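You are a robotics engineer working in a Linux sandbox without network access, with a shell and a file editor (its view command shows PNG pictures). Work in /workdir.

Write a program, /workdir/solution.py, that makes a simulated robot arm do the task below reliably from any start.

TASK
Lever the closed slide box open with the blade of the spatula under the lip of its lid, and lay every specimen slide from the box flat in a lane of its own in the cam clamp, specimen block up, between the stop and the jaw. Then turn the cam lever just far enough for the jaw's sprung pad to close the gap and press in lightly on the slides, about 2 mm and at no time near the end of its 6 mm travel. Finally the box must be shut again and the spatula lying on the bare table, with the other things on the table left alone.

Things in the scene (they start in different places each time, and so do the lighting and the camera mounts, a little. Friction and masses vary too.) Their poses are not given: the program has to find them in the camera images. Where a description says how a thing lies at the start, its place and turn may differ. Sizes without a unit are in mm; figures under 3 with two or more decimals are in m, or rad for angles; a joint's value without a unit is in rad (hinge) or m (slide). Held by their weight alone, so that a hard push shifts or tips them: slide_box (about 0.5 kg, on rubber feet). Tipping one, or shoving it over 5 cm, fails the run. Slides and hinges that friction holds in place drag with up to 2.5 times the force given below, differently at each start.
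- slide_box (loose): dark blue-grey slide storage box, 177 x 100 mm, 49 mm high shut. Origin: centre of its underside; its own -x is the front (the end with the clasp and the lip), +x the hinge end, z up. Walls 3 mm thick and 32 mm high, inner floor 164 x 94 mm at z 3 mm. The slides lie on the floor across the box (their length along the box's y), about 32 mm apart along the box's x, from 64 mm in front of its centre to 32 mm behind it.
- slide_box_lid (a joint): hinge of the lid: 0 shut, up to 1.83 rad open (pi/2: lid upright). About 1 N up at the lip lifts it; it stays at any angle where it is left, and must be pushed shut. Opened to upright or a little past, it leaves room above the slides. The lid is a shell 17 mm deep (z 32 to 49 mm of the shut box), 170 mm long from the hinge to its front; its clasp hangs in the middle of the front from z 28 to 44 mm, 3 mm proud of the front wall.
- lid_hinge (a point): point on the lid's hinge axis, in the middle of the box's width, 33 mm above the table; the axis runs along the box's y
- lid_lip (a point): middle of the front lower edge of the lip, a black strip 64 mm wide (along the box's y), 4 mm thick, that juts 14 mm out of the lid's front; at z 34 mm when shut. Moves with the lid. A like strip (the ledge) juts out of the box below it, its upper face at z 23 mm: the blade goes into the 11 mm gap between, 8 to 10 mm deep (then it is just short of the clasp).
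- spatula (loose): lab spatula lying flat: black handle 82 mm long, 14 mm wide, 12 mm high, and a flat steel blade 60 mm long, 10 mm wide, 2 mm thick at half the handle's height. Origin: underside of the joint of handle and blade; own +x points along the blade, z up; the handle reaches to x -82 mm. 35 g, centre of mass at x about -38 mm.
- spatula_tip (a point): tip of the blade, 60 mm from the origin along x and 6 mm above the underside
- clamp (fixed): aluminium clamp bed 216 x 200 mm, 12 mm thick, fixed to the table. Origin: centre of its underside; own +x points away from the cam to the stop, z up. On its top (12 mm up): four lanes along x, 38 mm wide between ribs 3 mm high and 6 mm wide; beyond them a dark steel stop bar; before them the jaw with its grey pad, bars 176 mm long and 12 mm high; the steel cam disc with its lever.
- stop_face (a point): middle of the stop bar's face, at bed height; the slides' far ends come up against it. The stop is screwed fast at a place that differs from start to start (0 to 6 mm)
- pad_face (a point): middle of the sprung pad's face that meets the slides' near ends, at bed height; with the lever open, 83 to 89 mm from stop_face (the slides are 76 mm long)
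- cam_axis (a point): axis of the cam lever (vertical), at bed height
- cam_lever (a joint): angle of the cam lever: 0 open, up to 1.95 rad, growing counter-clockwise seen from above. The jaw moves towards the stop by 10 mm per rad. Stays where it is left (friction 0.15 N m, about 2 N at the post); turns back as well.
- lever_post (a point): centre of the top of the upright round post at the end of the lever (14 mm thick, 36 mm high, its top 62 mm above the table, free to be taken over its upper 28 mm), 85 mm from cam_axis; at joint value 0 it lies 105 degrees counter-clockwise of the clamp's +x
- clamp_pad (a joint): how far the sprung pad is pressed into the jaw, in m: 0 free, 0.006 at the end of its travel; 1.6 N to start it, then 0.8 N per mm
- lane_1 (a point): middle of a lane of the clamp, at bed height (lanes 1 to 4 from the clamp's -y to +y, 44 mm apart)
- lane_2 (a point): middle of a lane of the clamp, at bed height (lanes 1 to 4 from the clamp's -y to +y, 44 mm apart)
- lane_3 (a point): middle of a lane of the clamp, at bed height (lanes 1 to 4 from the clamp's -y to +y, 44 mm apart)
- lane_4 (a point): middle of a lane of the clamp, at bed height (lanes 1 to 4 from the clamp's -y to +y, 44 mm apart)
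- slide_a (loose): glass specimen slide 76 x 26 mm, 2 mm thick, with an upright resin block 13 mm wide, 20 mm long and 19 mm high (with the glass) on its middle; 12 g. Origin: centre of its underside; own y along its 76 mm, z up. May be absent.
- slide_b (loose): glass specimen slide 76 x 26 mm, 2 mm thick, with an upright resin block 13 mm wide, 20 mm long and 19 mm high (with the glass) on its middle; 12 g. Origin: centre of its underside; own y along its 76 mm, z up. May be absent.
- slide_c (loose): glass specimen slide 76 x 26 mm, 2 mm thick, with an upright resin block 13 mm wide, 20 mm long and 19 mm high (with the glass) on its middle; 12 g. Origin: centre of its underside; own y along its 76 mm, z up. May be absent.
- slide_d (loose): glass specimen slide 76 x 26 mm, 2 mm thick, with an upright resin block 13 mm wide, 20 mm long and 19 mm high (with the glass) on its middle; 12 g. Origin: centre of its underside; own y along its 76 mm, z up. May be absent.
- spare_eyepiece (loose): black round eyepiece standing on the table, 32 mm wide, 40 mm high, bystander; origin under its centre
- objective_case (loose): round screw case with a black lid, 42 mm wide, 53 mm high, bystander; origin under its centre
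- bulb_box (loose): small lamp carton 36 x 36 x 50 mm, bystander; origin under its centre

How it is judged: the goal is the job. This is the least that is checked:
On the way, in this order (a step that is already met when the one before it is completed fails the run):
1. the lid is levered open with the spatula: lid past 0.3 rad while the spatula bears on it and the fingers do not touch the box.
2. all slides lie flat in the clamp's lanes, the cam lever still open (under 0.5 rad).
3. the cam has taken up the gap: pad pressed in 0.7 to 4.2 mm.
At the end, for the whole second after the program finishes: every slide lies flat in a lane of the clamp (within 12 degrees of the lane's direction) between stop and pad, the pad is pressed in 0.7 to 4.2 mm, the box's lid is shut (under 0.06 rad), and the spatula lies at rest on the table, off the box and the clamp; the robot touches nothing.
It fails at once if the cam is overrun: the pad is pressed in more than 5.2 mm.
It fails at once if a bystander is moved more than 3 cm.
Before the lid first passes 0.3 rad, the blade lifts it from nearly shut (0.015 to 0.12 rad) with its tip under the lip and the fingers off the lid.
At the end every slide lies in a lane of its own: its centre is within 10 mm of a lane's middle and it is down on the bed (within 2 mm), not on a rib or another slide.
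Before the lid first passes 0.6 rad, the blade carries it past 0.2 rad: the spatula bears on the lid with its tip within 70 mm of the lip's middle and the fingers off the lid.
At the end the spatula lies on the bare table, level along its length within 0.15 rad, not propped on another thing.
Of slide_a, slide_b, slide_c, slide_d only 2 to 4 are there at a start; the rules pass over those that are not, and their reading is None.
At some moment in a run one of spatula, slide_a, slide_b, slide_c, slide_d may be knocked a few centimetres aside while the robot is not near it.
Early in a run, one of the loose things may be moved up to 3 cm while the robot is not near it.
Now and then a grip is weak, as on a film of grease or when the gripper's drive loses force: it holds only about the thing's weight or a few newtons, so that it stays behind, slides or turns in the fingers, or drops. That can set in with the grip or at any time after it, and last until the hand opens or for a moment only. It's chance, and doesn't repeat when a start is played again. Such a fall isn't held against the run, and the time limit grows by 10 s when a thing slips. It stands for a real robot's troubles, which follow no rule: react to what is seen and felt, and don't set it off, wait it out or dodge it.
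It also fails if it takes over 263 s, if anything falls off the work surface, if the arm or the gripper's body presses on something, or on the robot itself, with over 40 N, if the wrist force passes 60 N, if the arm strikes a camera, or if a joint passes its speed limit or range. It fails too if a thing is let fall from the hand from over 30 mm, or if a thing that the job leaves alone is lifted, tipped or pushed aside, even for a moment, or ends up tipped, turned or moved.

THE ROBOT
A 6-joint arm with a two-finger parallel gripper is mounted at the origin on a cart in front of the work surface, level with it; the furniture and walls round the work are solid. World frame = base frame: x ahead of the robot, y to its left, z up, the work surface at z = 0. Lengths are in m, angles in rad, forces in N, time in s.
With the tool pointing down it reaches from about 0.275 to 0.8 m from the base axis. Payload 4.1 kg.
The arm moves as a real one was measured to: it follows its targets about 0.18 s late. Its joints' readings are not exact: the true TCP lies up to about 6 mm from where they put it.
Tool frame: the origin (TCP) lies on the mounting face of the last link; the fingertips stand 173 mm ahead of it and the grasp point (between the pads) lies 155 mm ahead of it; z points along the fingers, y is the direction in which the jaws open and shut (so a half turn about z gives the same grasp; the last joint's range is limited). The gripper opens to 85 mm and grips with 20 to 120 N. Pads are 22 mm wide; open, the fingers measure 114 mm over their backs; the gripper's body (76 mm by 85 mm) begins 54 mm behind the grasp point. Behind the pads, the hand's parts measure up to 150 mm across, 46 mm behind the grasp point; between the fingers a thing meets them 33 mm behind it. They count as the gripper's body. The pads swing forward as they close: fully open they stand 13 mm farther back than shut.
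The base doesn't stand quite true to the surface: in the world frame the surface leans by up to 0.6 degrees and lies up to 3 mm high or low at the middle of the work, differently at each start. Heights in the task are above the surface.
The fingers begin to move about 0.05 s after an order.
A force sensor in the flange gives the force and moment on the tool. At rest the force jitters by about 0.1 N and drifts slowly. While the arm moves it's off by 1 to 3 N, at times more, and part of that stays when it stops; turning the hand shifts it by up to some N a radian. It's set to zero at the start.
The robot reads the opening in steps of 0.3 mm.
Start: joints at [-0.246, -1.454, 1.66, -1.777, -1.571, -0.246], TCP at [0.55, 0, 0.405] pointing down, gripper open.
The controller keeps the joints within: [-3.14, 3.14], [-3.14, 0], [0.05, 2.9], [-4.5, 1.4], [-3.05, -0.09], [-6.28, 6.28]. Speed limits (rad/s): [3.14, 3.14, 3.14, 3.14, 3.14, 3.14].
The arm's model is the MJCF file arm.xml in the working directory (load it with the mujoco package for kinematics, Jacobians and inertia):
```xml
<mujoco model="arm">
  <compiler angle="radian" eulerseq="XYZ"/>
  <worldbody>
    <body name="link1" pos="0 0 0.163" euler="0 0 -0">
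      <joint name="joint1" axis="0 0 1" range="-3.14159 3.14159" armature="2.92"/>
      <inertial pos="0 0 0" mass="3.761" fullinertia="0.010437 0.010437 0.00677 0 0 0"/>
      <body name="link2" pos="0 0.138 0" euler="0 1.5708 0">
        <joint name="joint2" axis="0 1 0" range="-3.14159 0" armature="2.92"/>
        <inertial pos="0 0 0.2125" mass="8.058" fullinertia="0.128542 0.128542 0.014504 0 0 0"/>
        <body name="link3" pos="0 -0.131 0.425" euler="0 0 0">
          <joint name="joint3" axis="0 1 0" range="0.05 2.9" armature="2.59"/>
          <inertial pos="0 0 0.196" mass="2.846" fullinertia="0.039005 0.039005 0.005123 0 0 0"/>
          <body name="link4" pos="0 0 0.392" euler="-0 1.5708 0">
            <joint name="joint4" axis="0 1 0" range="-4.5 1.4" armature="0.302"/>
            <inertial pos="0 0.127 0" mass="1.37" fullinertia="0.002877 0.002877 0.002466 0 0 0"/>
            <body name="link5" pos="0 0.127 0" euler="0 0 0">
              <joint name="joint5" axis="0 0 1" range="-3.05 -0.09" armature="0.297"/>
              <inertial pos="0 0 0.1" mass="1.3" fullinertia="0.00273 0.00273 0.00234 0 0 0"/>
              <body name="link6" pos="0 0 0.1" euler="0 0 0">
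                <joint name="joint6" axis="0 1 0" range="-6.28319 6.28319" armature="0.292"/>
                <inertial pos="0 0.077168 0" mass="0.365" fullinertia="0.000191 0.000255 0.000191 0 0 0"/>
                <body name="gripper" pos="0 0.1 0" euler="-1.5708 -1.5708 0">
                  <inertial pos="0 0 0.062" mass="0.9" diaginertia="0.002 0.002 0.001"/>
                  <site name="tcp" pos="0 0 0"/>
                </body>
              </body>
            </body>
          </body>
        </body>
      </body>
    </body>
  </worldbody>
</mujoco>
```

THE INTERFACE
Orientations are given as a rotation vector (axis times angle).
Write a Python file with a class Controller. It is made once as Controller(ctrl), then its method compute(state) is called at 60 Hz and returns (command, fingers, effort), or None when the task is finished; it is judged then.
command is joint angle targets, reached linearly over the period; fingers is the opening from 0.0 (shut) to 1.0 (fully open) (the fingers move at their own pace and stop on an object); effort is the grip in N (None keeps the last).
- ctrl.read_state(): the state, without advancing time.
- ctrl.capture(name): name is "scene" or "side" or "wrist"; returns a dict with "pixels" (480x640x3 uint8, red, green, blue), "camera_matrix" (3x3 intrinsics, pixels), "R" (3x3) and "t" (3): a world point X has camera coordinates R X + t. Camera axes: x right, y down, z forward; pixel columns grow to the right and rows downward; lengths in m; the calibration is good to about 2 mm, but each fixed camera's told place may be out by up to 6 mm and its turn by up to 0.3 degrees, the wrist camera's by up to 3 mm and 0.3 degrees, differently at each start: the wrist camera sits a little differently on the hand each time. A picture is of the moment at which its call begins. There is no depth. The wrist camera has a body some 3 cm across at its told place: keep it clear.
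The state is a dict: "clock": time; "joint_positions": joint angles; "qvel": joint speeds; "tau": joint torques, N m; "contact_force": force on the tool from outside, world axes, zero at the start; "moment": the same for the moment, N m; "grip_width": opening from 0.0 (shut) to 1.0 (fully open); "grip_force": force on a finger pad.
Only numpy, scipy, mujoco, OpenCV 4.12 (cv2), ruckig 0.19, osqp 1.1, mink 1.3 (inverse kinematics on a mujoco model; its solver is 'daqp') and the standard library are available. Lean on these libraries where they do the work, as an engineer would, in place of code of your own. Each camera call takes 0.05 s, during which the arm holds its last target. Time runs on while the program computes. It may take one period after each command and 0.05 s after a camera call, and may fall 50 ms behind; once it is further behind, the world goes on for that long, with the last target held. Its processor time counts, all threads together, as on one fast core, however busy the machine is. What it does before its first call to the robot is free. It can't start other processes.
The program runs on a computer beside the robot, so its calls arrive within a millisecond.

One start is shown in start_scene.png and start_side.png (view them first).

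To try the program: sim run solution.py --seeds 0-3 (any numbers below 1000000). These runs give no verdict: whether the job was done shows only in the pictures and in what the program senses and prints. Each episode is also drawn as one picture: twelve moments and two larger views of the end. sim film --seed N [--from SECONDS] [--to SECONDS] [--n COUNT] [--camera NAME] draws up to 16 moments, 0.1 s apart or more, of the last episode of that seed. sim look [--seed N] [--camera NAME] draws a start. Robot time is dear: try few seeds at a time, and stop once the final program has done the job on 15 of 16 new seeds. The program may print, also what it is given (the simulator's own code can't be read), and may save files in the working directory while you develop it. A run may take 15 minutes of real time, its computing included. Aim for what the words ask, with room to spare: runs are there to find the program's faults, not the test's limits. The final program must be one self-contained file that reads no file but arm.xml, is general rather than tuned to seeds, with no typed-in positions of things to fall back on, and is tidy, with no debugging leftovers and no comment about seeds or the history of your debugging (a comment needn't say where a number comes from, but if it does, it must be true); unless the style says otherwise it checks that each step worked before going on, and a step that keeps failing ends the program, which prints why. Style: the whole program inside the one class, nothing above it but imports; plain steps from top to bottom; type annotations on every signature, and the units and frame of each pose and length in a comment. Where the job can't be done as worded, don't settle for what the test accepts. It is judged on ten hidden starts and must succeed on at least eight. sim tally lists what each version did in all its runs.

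```bash
cd /workdir; ls -la; cat arm.xml | head -5; sim --help; nproc; python3 -V
```

View /workdir/start_scene.png

View /workdir/start_side.png

```text
total 768
drwxr-xr-x  3 agent agent   4096 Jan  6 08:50 .
drwxr-xr-x 23 root  root    4096 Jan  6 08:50 ..
-rw-r--r--  1 agent agent   1903 Jan  1  1970 arm.xml
drwxr-xr-x  2 agent agent   4096 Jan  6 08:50 pics
-rw-r--r--  1 agent agent 374422 Jan  1  1970 start_scene.png
-rw-r--r--  1 agent agent 391947 Jan  1  1970 start_side.png
<mujoco model="arm">
  <compiler angle="radian" eulerseq="XYZ"/>
  <worldbody>
    <body name="link1" pos="0 0 0.163" euler="0 0 -0">
      <joint name="joint1" axis="0 0 1" range="-3.14159 3.14159" armature="2.92"/>
usage: sim [-h] {run,look,film,tally} ...

positional arguments:
  {run,look,film,tally}

options:
  -h, --help            show this help message and exit
4
Python 3.13.15
```

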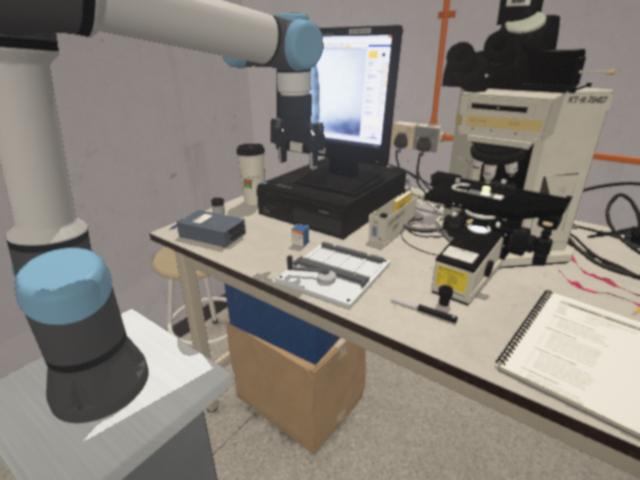

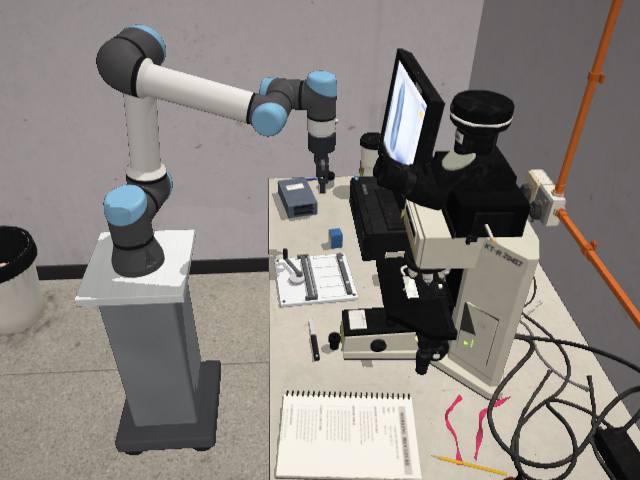

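```bash
cd /workdir; for c in run look film tally; do sim $c --help; done; ls pics; sim tally; pip list 2>/dev/null
```

```text
usage: sim run [-h] [--seeds SEEDS] [--film] program

positional arguments:
  program

options:
  -h, --help     show this help message and exit
  --seeds SEEDS
  --film
usage: sim look [-h] [--seed SEED] [--camera CAMERA]

options:
  -h, --help       show this help message and exit
  --seed SEED
  --camera CAMERA
usage: sim film [-h] [--seed SEED] [--from START] [--to STOP] [--n N]
                [--camera CAMERA]

options:
  -h, --help       show this help message and exit
  --seed SEED
  --from START
  --to STOP
  --n N
  --camera CAMERA
usage: sim tally [-h] [program]

positional arguments:
  program

options:
  -h, --help  show this help message and exit
no runs yet
```

```bash
cd /workdir; for s in 0 1 2 3 4 5; do for c in scene side wrist; do sim look --seed $s --camera $c; done; done; ls pics
```

```text
picture: /workdir/pics/look_1.png
picture: /workdir/pics/look_2.png
picture: /workdir/pics/look_3.png
picture: /workdir/pics/look_4.png
picture: /workdir/pics/look_5.png
picture: /workdir/pics/look_6.png
picture: /workdir/pics/look_7.png
picture: /workdir/pics/look_8.png
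picture: /workdir/pics/look_9.png
picture: /workdir/pics/look_10.png
picture: /workdir/pics/look_11.png
picture: /workdir/pics/look_12.png
picture: /workdir/pics/look_13.png
picture: /workdir/pics/look_14.png
picture: /workdir/pics/look_15.png
picture: /workdir/pics/look_16.png
picture: /workdir/pics/look_17.png
picture: /workdir/pics/look_18.png
look_1.png
look_10.png
look_11.png
look_12.png
look_13.png
look_14.png
look_15.png
look_16.png
look_17.png
look_18.png
look_2.png
look_3.png
look_4.png
look_5.png
look_6.png
look_7.png
look_8.png
look_9.png
```

```bash
cd /workdir; cat > mont.py <<'E'
import sys,cv2,numpy as np
out=sys.argv[1]; nc=int(sys.argv[2]); ims=[cv2.imread(f) for f in sys.argv[3:]]
h=max(i.shape[0] for i in ims); w=max(i.shape[1] for i in ims)
ims=[cv2.copyMakeBorder(i,0,h-i.shape[0],0,w-i.shape[1],cv2.BORDER_CONSTANT) for i in ims]
while len(ims)%nc: ims.append(ims[0]*0)
cv2.imwrite(out,np.vstack([np.hstack(ims[i:i+nc]) for i in range(0,len(ims),nc)]))
E
python3 mont.py a.png 3 pics/look_{1..9}.png; python3 mont.py b.png 3 pics/look_{10..18}.png
```

View /workdir/a.png

View /workdir/b.png

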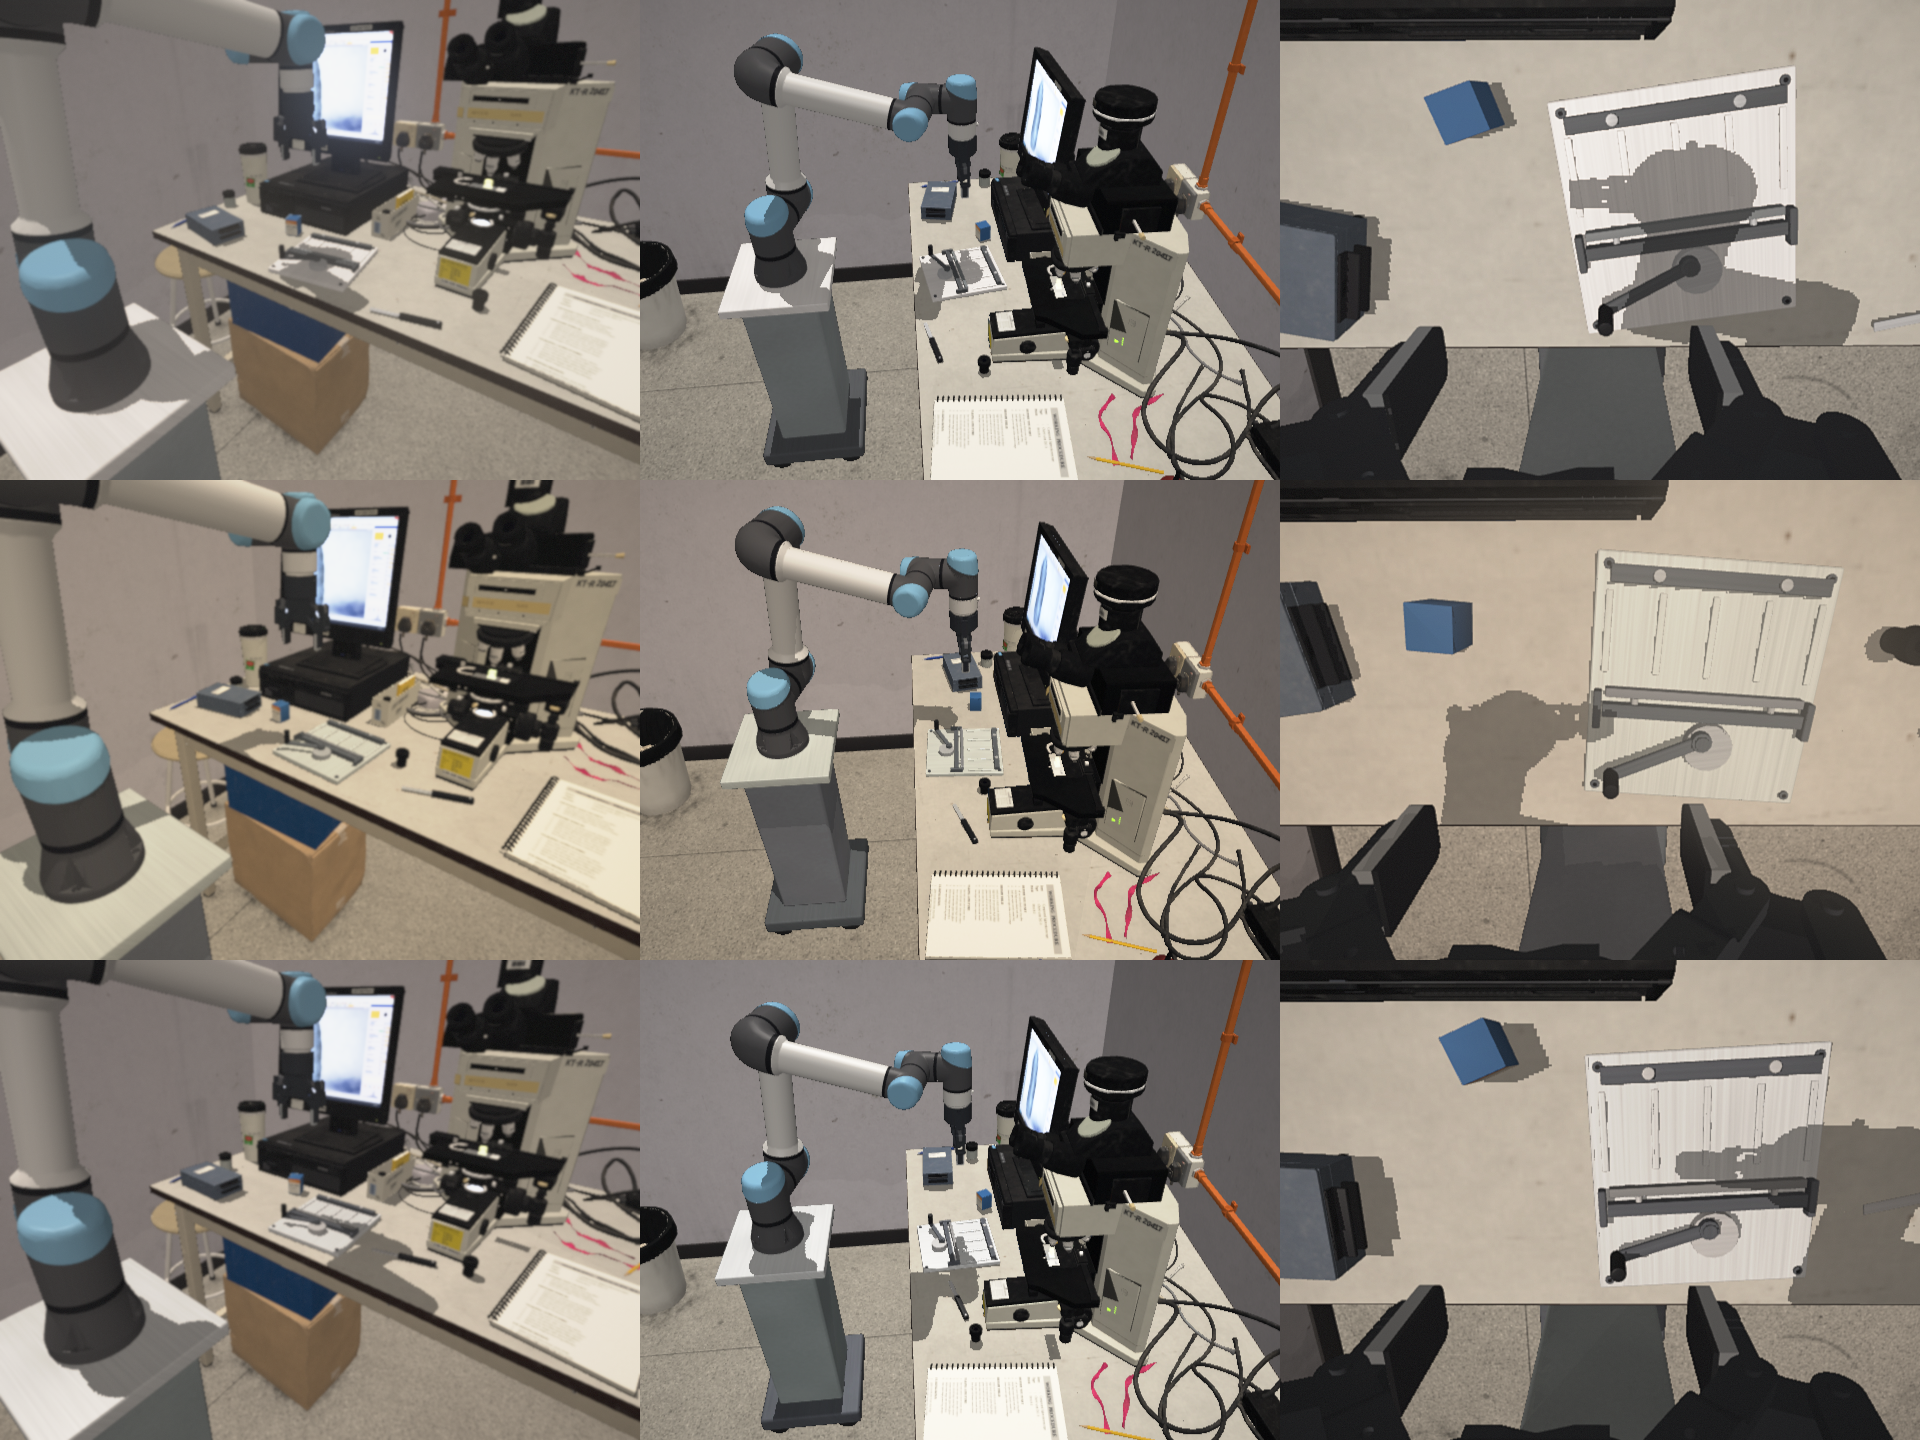

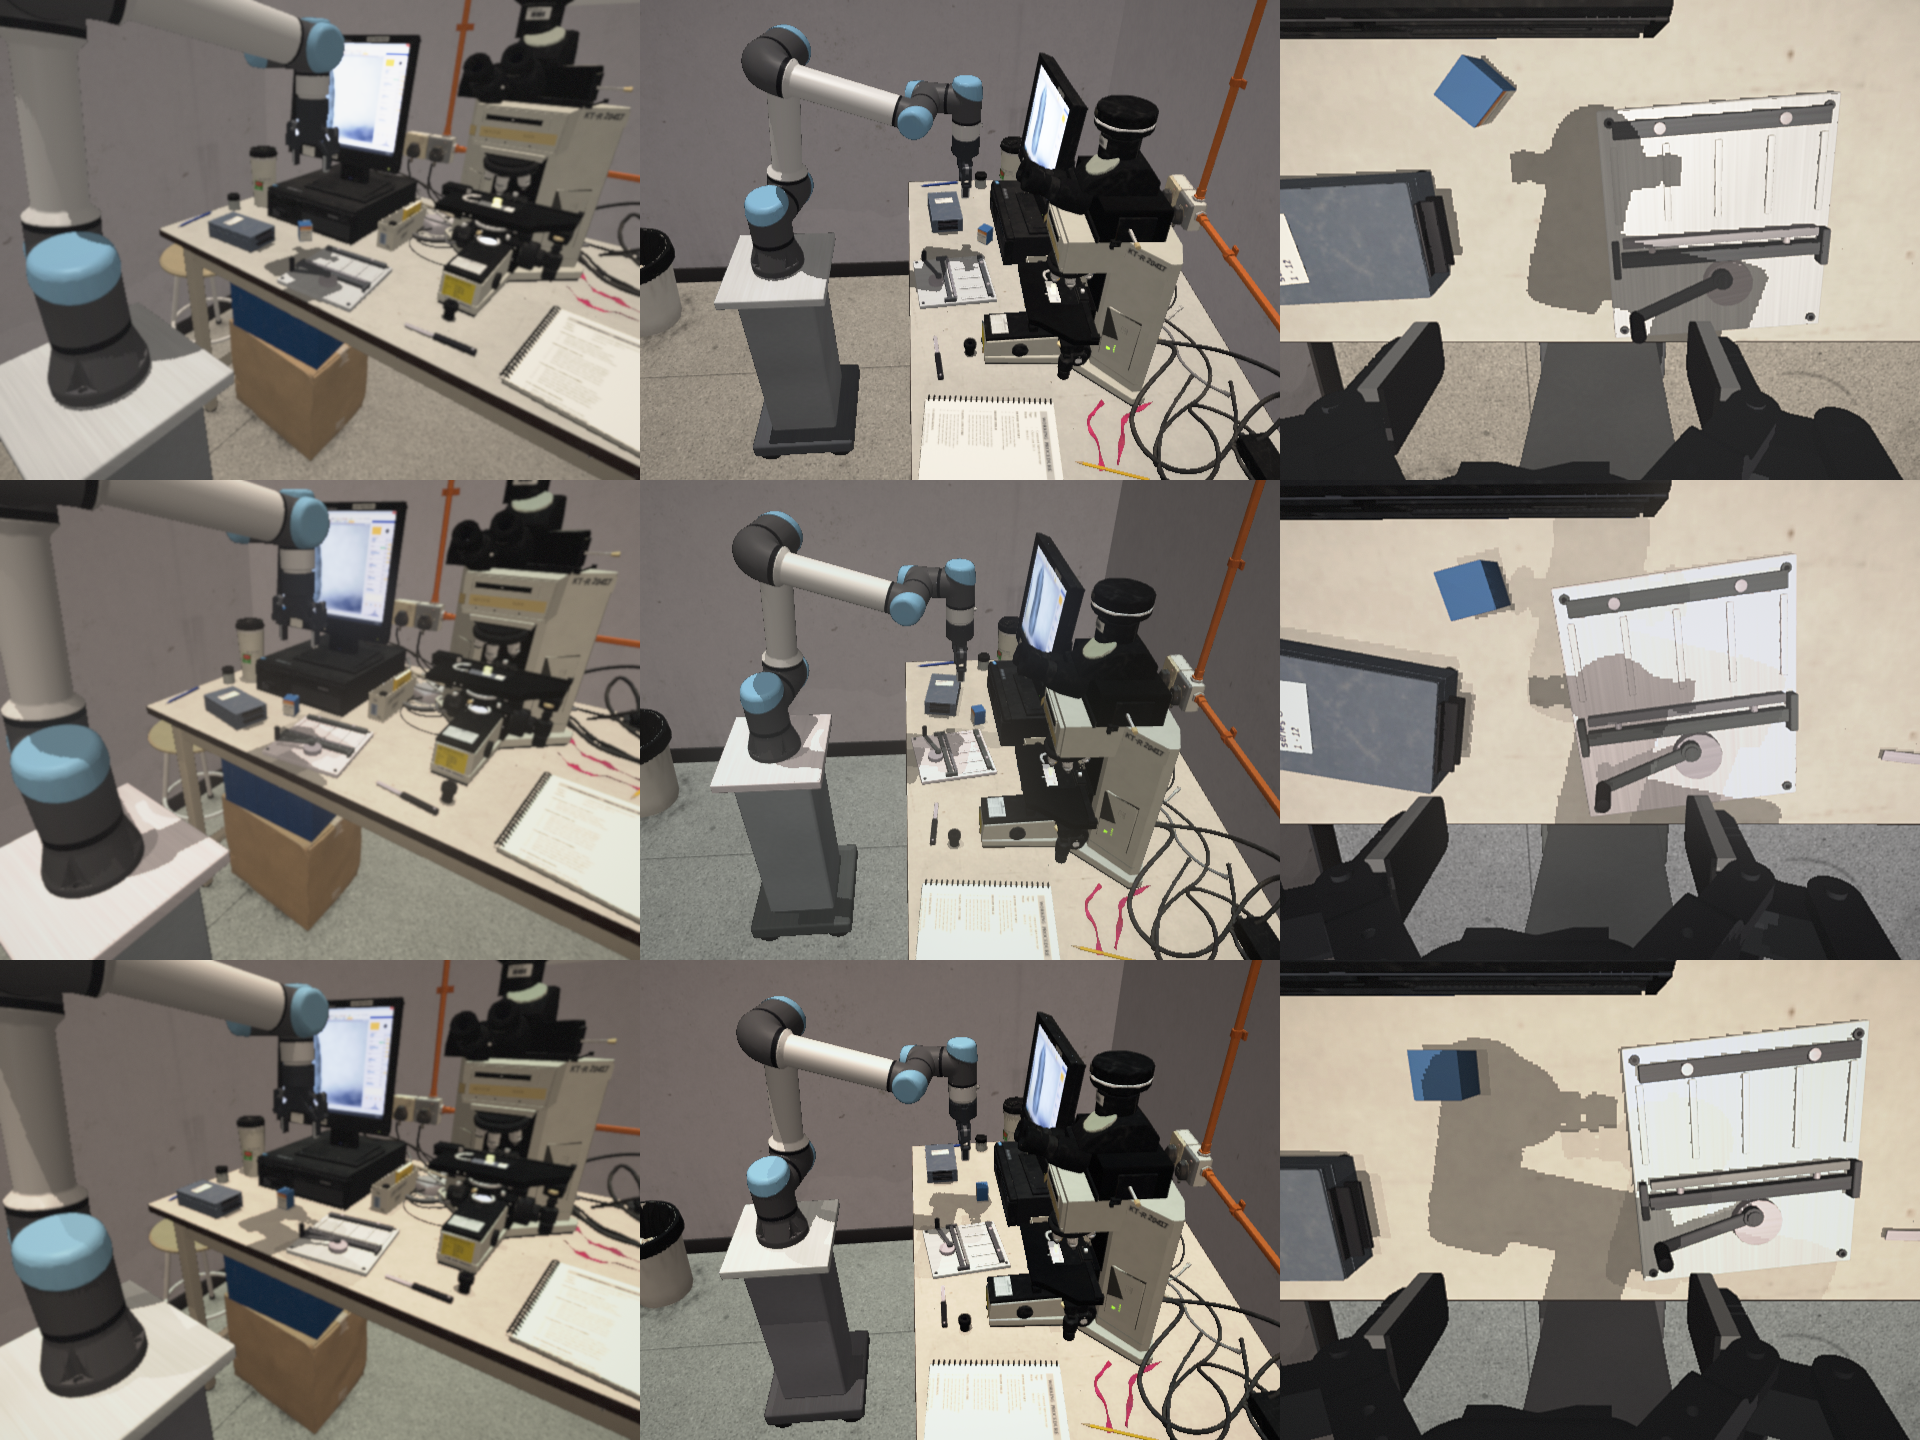

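```bash
cd /workdir; mkdir -p data; cat > probe0.py <<'E'
import numpy as np, mujoco, pickle, time
class Controller:
    def __init__(s, ctrl):
        s.c=ctrl; s.m=mujoco.MjModel.from_xml_path('arm.xml'); s.d=mujoco.MjData(s.m)
    def compute(s, st):
        np.set_printoptions(precision=4,suppress=True)
        print(st)
        s.d.qpos[:]=st['joint_positions']; mujoco.mj_kinematics(s.m,s.d)
        p=s.d.site_xpos[0]; R=s.d.site_xmat[0].reshape(3,3); print(p,R)
        out={}
        for n in ('scene','side','wrist'):
            c=s.c.capture(n); out[n]=c
            print(n,c.keys(),c['camera_matrix'],c['R'],-np.array(c['R']).T@c['t'])
        print('cam in tool',R.T@(-np.array(c['R']).T@c['t']-p), R.T@np.array(c['R']).T)
        pickle.dump(out,open('data/p0.pkl','wb'))
        return None
E
sim run probe0.py --seeds 0; ls data pics
```

```text
seed 0: ran (1.45 s)
  peaks (forces smoothed over 0.04 s; joint_speed as a share of its limit): {'wrist_N': 0.02, 'joint_speed': 0.0}
  printed:
    {'clock': 0.0, 'joint_positions': array([-0.2461, -1.4535,  1.66  , -1.7773, -1.5708, -0.2461]), 'qvel': array([ 0.001 , -0.0006, -0.0021, -0.0013, -0.0019, -0.    ]), 'tau': array([ -0.1396, -27.6043, -22.6609,  -2.5593,  -0.0207,   0.0169]), 'contact_force': array([0., 0., 0.]), 'moment': array([-0.    , -0.0005,  0.0003]), 'grip_force': 0.0, 'grip_width': 1.0005386416861828}
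    [0.55   0.     0.4047] [[ 1.  0. -0.]
     [ 0. -1. -0.]
     [-0.  0. -1.]]
    scene dict_keys(['pixels', 'camera_matrix', 'R', 't']) [[398.822    0.     313.6937]
     [  0.     398.822  235.8683]
     [  0.       0.       1.    ]] [[ 0.6021 -0.7977 -0.0344]
     [-0.3591 -0.232  -0.904 ]
     [ 0.7131  0.5566 -0.4262]] [-0.1819 -0.6027  0.4936]
    side dict_keys(['pixels', 'camera_matrix', 'R', 't']) [[569.464    0.     321.4392]
     [  0.     569.464  247.8026]
     [  0.       0.       1.    ]] [[ 0.9947 -0.1011 -0.02  ]
     [-0.0763 -0.5922 -0.8022]
     [ 0.0692  0.7994 -0.5968]] [ 0.4189 -1.3651  1.0602]
    wrist dict_keys(['pixels', 'camera_matrix', 'R', 't']) [[423.5202   0.     329.3615]
     [  0.     423.5202 236.9042]
     [  0.       0.       1.    ]] [[-0.0001 -1.      0.    ]
     [-0.9464  0.0001  0.3229]
     [-0.3229  0.     -0.9464]] [ 0.6336 -0.0162  0.3748]
    cam in tool [0.0836 0.0163 0.0299] [[-0.0001 -0.9464 -0.3229]
     [ 1.     -0.0001 -0.    ]
     [-0.     -0.3229  0.9464]]
1 run
data:
p0.pkl

pics:
look_1.png
look_10.png
look_11.png
look_12.png
look_13.png
look_14.png
look_15.png
look_16.png
look_17.png
look_18.png
look_2.png
look_3.png
look_4.png
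look_5.png
look_6.png
look_7.png
look_8.png
look_9.png
```

```bash
cd /workdir; cat > probe1.py <<'E'
import numpy as np, mujoco, pickle, time, os
from scipy.spatial.transform import Rotation as Rot
class Controller:
    def __init__(s, ctrl):
        s.c=ctrl; s.m=mujoco.MjModel.from_xml_path('arm.xml'); s.d=mujoco.MjData(s.m)
        s.g=s.run(); s.f=1.0; s.e=40.; s.q=None; s.out=[]; s.log=[]
    def fk(s,q):
        s.d.qpos[:]=q; mujoco.mj_kinematics(s.m,s.d); mujoco.mj_comPos(s.m,s.d)
        return s.d.site_xpos[0].copy(), s.d.site_xmat[0].reshape(3,3).copy()
    def ik(s,p,R,q):
        q=q.copy(); J=np.zeros((6,6))
        for i in range(8):
            p0,R0=s.fk(q); e=np.r_[p-p0,Rot.from_matrix(R@R0.T).as_rotvec()]
            if np.abs(e).max()<1e-6: break
            mujoco.mj_jacSite(s.m,s.d,J[:3],J[3:],0); q+=np.linalg.solve(J,e)
        return q
    def down(s,yaw): return Rot.from_euler('z',yaw).as_matrix()@np.diag([1.,-1,-1])
    def move(s,p,R,v=0.3):
        p0,R0=s.fk(s.q); p=np.array(p); w=Rot.from_matrix(R@R0.T).as_rotvec()
        T=max(0.4,1.9*np.linalg.norm(p-p0)/v,1.9*np.linalg.norm(w)/1.8); n=int(T*60)
        for i in range(1,n+1):
            u=i/n; u=u**3*(10-15*u+6*u*u)
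            s.q=s.ik(p0+u*(p-p0),Rot.from_rotvec(u*w).as_matrix()@R0,s.q); yield
        for i in range(30): yield
    def snap(s,tag,n='wrist'):
        c=s.c.capture(n); c['q']=s.st['joint_positions']; c['qc']=s.q.copy(); c['tag']=tag; c['tcp']=s.fk(c['q']); s.out.append(c)
    def run(s):
        s.snap('scene','scene'); s.snap('side','side'); s.snap('start')
        for tag,p,y in [('box',(0.47,0.3,0.38),0),('box2',(0.45,0.25,0.3),0),('box3',(0.45,0.25,0.3),np.pi/2),('box4',(0.45,0.3,0.3),-np.pi/2),
                        ('clamp',(0.5,-0.02,0.3),0),('clamp2',(0.5,-0.02,0.24),0),('clamp3',(0.5,-0.02,0.3),np.pi/2),('spat',(0.44,-0.28,0.36),0),('spat2',(0.42,-0.28,0.26),0)]:
            yield from s.move(p,s.down(y)); s.snap(tag)
        s.f=0.0
        for i in range(60): yield
        s.snap('shut')
        k=len([f for f in os.listdir('data') if f.startswith('p1_')])
        pickle.dump((s.out,s.log),open(f'data/p1_{int(1e4*abs(s.out[0]["t"][0]))}.pkl','wb')); print(int(1e4*abs(s.out[0]["t"][0])))
    def compute(s, st):
        s.st=st
        if s.q is None: s.q=np.array(st['joint_positions'])
        s.log.append((st,s.q.copy()))
        try: next(s.g)
        except StopIteration: return None
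        return s.q,s.f,s.e
E
sim run probe1.py --seeds 0-2; ls data pics
```

```text
seed 0: ran (21.42 s)
  peaks (forces smoothed over 0.04 s; joint_speed as a share of its limit): {'wrist_N': 1.47, 'joint_speed': 0.63}
  printed:
    3543
seed 1: ran (21.42 s)
  peaks (forces smoothed over 0.04 s; joint_speed as a share of its limit): {'wrist_N': 1.49, 'joint_speed': 0.63}
  printed:
    3589
seed 2: ran (21.42 s)
  peaks (forces smoothed over 0.04 s; joint_speed as a share of its limit): {'wrist_N': 1.48, 'joint_speed': 0.63}
  printed:
    3632
seed 0 drawn, picture: /workdir/pics/film_4_0.png
seed 1 drawn, picture: /workdir/pics/film_4_1.png
seed 2 drawn, picture: /workdir/pics/film_4_2.png
3 run
data:
p0.pkl
p1_3543.pkl
p1_3589.pkl
p1_3632.pkl

pics:
film_4_0.png
film_4_1.png
film_4_2.png
look_1.png
look_10.png
look_11.png
look_12.png
look_13.png
look_14.png
look_15.png
look_16.png
look_17.png
look_18.png
look_2.png
look_3.png
look_4.png
look_5.png
look_6.png
look_7.png
look_8.png
look_9.png
```

```bash
cd /workdir; cat > v.py <<'E'
import pickle,cv2,numpy as np,sys
np.set_printoptions(precision=4,suppress=True)
o,log=pickle.load(open(sys.argv[1],'rb'))
ims=[]
for c in o[2:]:
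    ims.append(c['pixels'][...,::-1]); p,R=c['tcp']
    print(c['tag'],p,R.T@(-c['R'].T@c['t']-p),(R.T@c['R'].T)[:,2],np.abs(c['q']-c['qc']).max(),c['camera_matrix'].ravel()[[0,2,5]])
while len(ims)%3: ims.append(ims[0]*0)
cv2.imwrite('a.png',np.vstack([np.hstack(ims[i:i+3]) for i in range(0,len(ims),3)]))
E
python3 v.py data/p1_3589.pkl;python3 v.py data/p1_3632.pkl; python3 v.py data/p1_3543.pkl
```

View /workdir/a.png

```text
start [0.55   0.     0.4047] [0.0836 0.0163 0.0299] [-0.3229 -0.      0.9464] 0.0 [423.5202 329.3615 236.9042]
box [0.47 0.3  0.38] [0.0836 0.0163 0.0299] [-0.3229 -0.      0.9464] 4.1686050026246146e-05 [423.5202 329.3615 236.9042]
box2 [0.45   0.25   0.3001] [0.0836 0.0163 0.0299] [-0.3229 -0.      0.9464] 0.00025696699338517703 [423.5202 329.3615 236.9042]
box3 [0.45 0.25 0.3 ] [0.0836 0.0163 0.0299] [-0.3229 -0.      0.9464] 0.00016800410303297042 [423.5202 329.3615 236.9042]
box4 [0.45 0.3  0.3 ] [0.0836 0.0163 0.0299] [-0.3229 -0.      0.9464] 4.507062840586329e-05 [423.5202 329.3615 236.9042]
clamp [ 0.5  -0.02  0.3 ] [0.0836 0.0163 0.0299] [-0.3229 -0.      0.9464] 0.00012596209107818002 [423.5202 329.3615 236.9042]
clamp2 [ 0.5    -0.02    0.2401] [0.0836 0.0163 0.0299] [-0.3229 -0.      0.9464] 0.00039692440045868693 [423.5202 329.3615 236.9042]
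clamp3 [ 0.5  -0.02  0.3 ] [0.0836 0.0163 0.0299] [-0.3229 -0.      0.9464] 0.00016933036934130286 [423.5202 329.3615 236.9042]
spat [ 0.44 -0.28  0.36] [0.0836 0.0162 0.0299] [-0.3229 -0.      0.9464] 0.00010636180657752625 [423.5202 329.3615 236.9042]
spat2 [ 0.42   -0.28    0.2601] [0.0836 0.0163 0.0299] [-0.3229 -0.      0.9464] 0.0002889649464061783 [423.5202 329.3615 236.9042]
shut [ 0.42 -0.28  0.26] [0.0836 0.0163 0.0299] [-0.3229 -0.      0.9464] 7.658117440634271e-06 [423.5202 329.3615 236.9042]
start [0.55   0.     0.4047] [0.0836 0.0163 0.0299] [-0.3229 -0.      0.9464] 0.0 [423.5202 329.3615 236.9042]
box [0.47 0.3  0.38] [0.0836 0.0163 0.0299] [-0.3229 -0.      0.9464] 4.1686050026246146e-05 [423.5202 329.3615 236.9042]
box2 [0.45   0.25   0.3001] [0.0836 0.0163 0.0299] [-0.3229 -0.      0.9464] 0.00025696699338517703 [423.5202 329.3615 236.9042]
box3 [0.45 0.25 0.3 ] [0.0836 0.0163 0.0299] [-0.3229 -0.      0.9464] 0.00016800410303297042 [423.5202 329.3615 236.9042]
box4 [0.45 0.3  0.3 ] [0.0836 0.0163 0.0299] [-0.3229 -0.      0.9464] 5.707062840598631e-05 [423.5202 329.3615 236.9042]
clamp [ 0.5  -0.02  0.3 ] [0.0836 0.0163 0.0299] [-0.3229 -0.      0.9464] 0.00013796209107819202 [423.5202 329.3615 236.9042]
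clamp2 [ 0.5    -0.02    0.2401] [0.0836 0.0163 0.0299] [-0.3229 -0.      0.9464] 0.00038492440045878595 [423.5202 329.3615 236.9042]
clamp3 [ 0.5  -0.02  0.3 ] [0.0836 0.0163 0.0299] [-0.3229 -0.      0.9464] 0.00016933036934130286 [423.5202 329.3615 236.9042]
spat [ 0.44 -0.28  0.36] [0.0836 0.0163 0.0299] [-0.3229 -0.      0.9464] 0.00010636180657752625 [423.5202 329.3615 236.9042]
spat2 [ 0.42   -0.28    0.2601] [0.0836 0.0163 0.0299] [-0.3229 -0.      0.9464] 0.0002889649464061783 [423.5202 329.3615 236.9042]
shut [ 0.42 -0.28  0.26] [0.0836 0.0163 0.0299] [-0.3229 -0.      0.9464] 7.658117440634271e-06 [423.5202 329.3615 236.9042]
start [0.55   0.     0.4047] [0.0836 0.0163 0.0299] [-0.3229 -0.      0.9464] 0.0 [423.5202 329.3615 236.9042]
box [0.47 0.3  0.38] [0.0836 0.0162 0.0299] [-0.3229 -0.      0.9464] 4.168605002641268e-05 [423.5202 329.3615 236.9042]
box2 [0.45   0.25   0.3001] [0.0836 0.0162 0.0299] [-0.3229 -0.      0.9464] 0.0002569669933856211 [423.5202 329.3615 236.9042]
box3 [0.45 0.25 0.3 ] [0.0836 0.0163 0.0299] [-0.3229 -0.      0.9464] 0.00016800410303297042 [423.5202 329.3615 236.9042]
box4 [0.45 0.3  0.3 ] [0.0836 0.0163 0.0299] [-0.3229 -0.      0.9464] 5.707062840532018e-05 [423.5202 329.3615 236.9042]
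clamp [ 0.5  -0.02  0.3 ] [0.0836 0.0163 0.0299] [-0.3229 -0.      0.9464] 0.00012596209107801348 [423.5202 329.3615 236.9042]
clamp2 [ 0.5    -0.02    0.2401] [0.0836 0.0163 0.0299] [-0.3229 -0.      0.9464] 0.00038492440045923004 [423.5202 329.3615 236.9042]
clamp3 [ 0.5  -0.02  0.3 ] [0.0836 0.0163 0.0299] [-0.3229 -0.      0.9464] 0.00016933036934130286 [423.5202 329.3615 236.9042]
spat [ 0.44 -0.28  0.36] [0.0836 0.0162 0.0299] [-0.3229 -0.      0.9464] 0.00010636180657808136 [423.5202 329.3615 236.9042]
spat2 [ 0.42   -0.28    0.2601] [0.0836 0.0162 0.0299] [-0.3229 -0.      0.9464] 0.0002889649464061783 [423.5202 329.3615 236.9042]
shut [ 0.42 -0.28  0.26] [0.0836 0.0162 0.0299] [-0.3229 -0.      0.9464] 6.078948485033209e-06 [423.5202 329.3615 236.9042]
```

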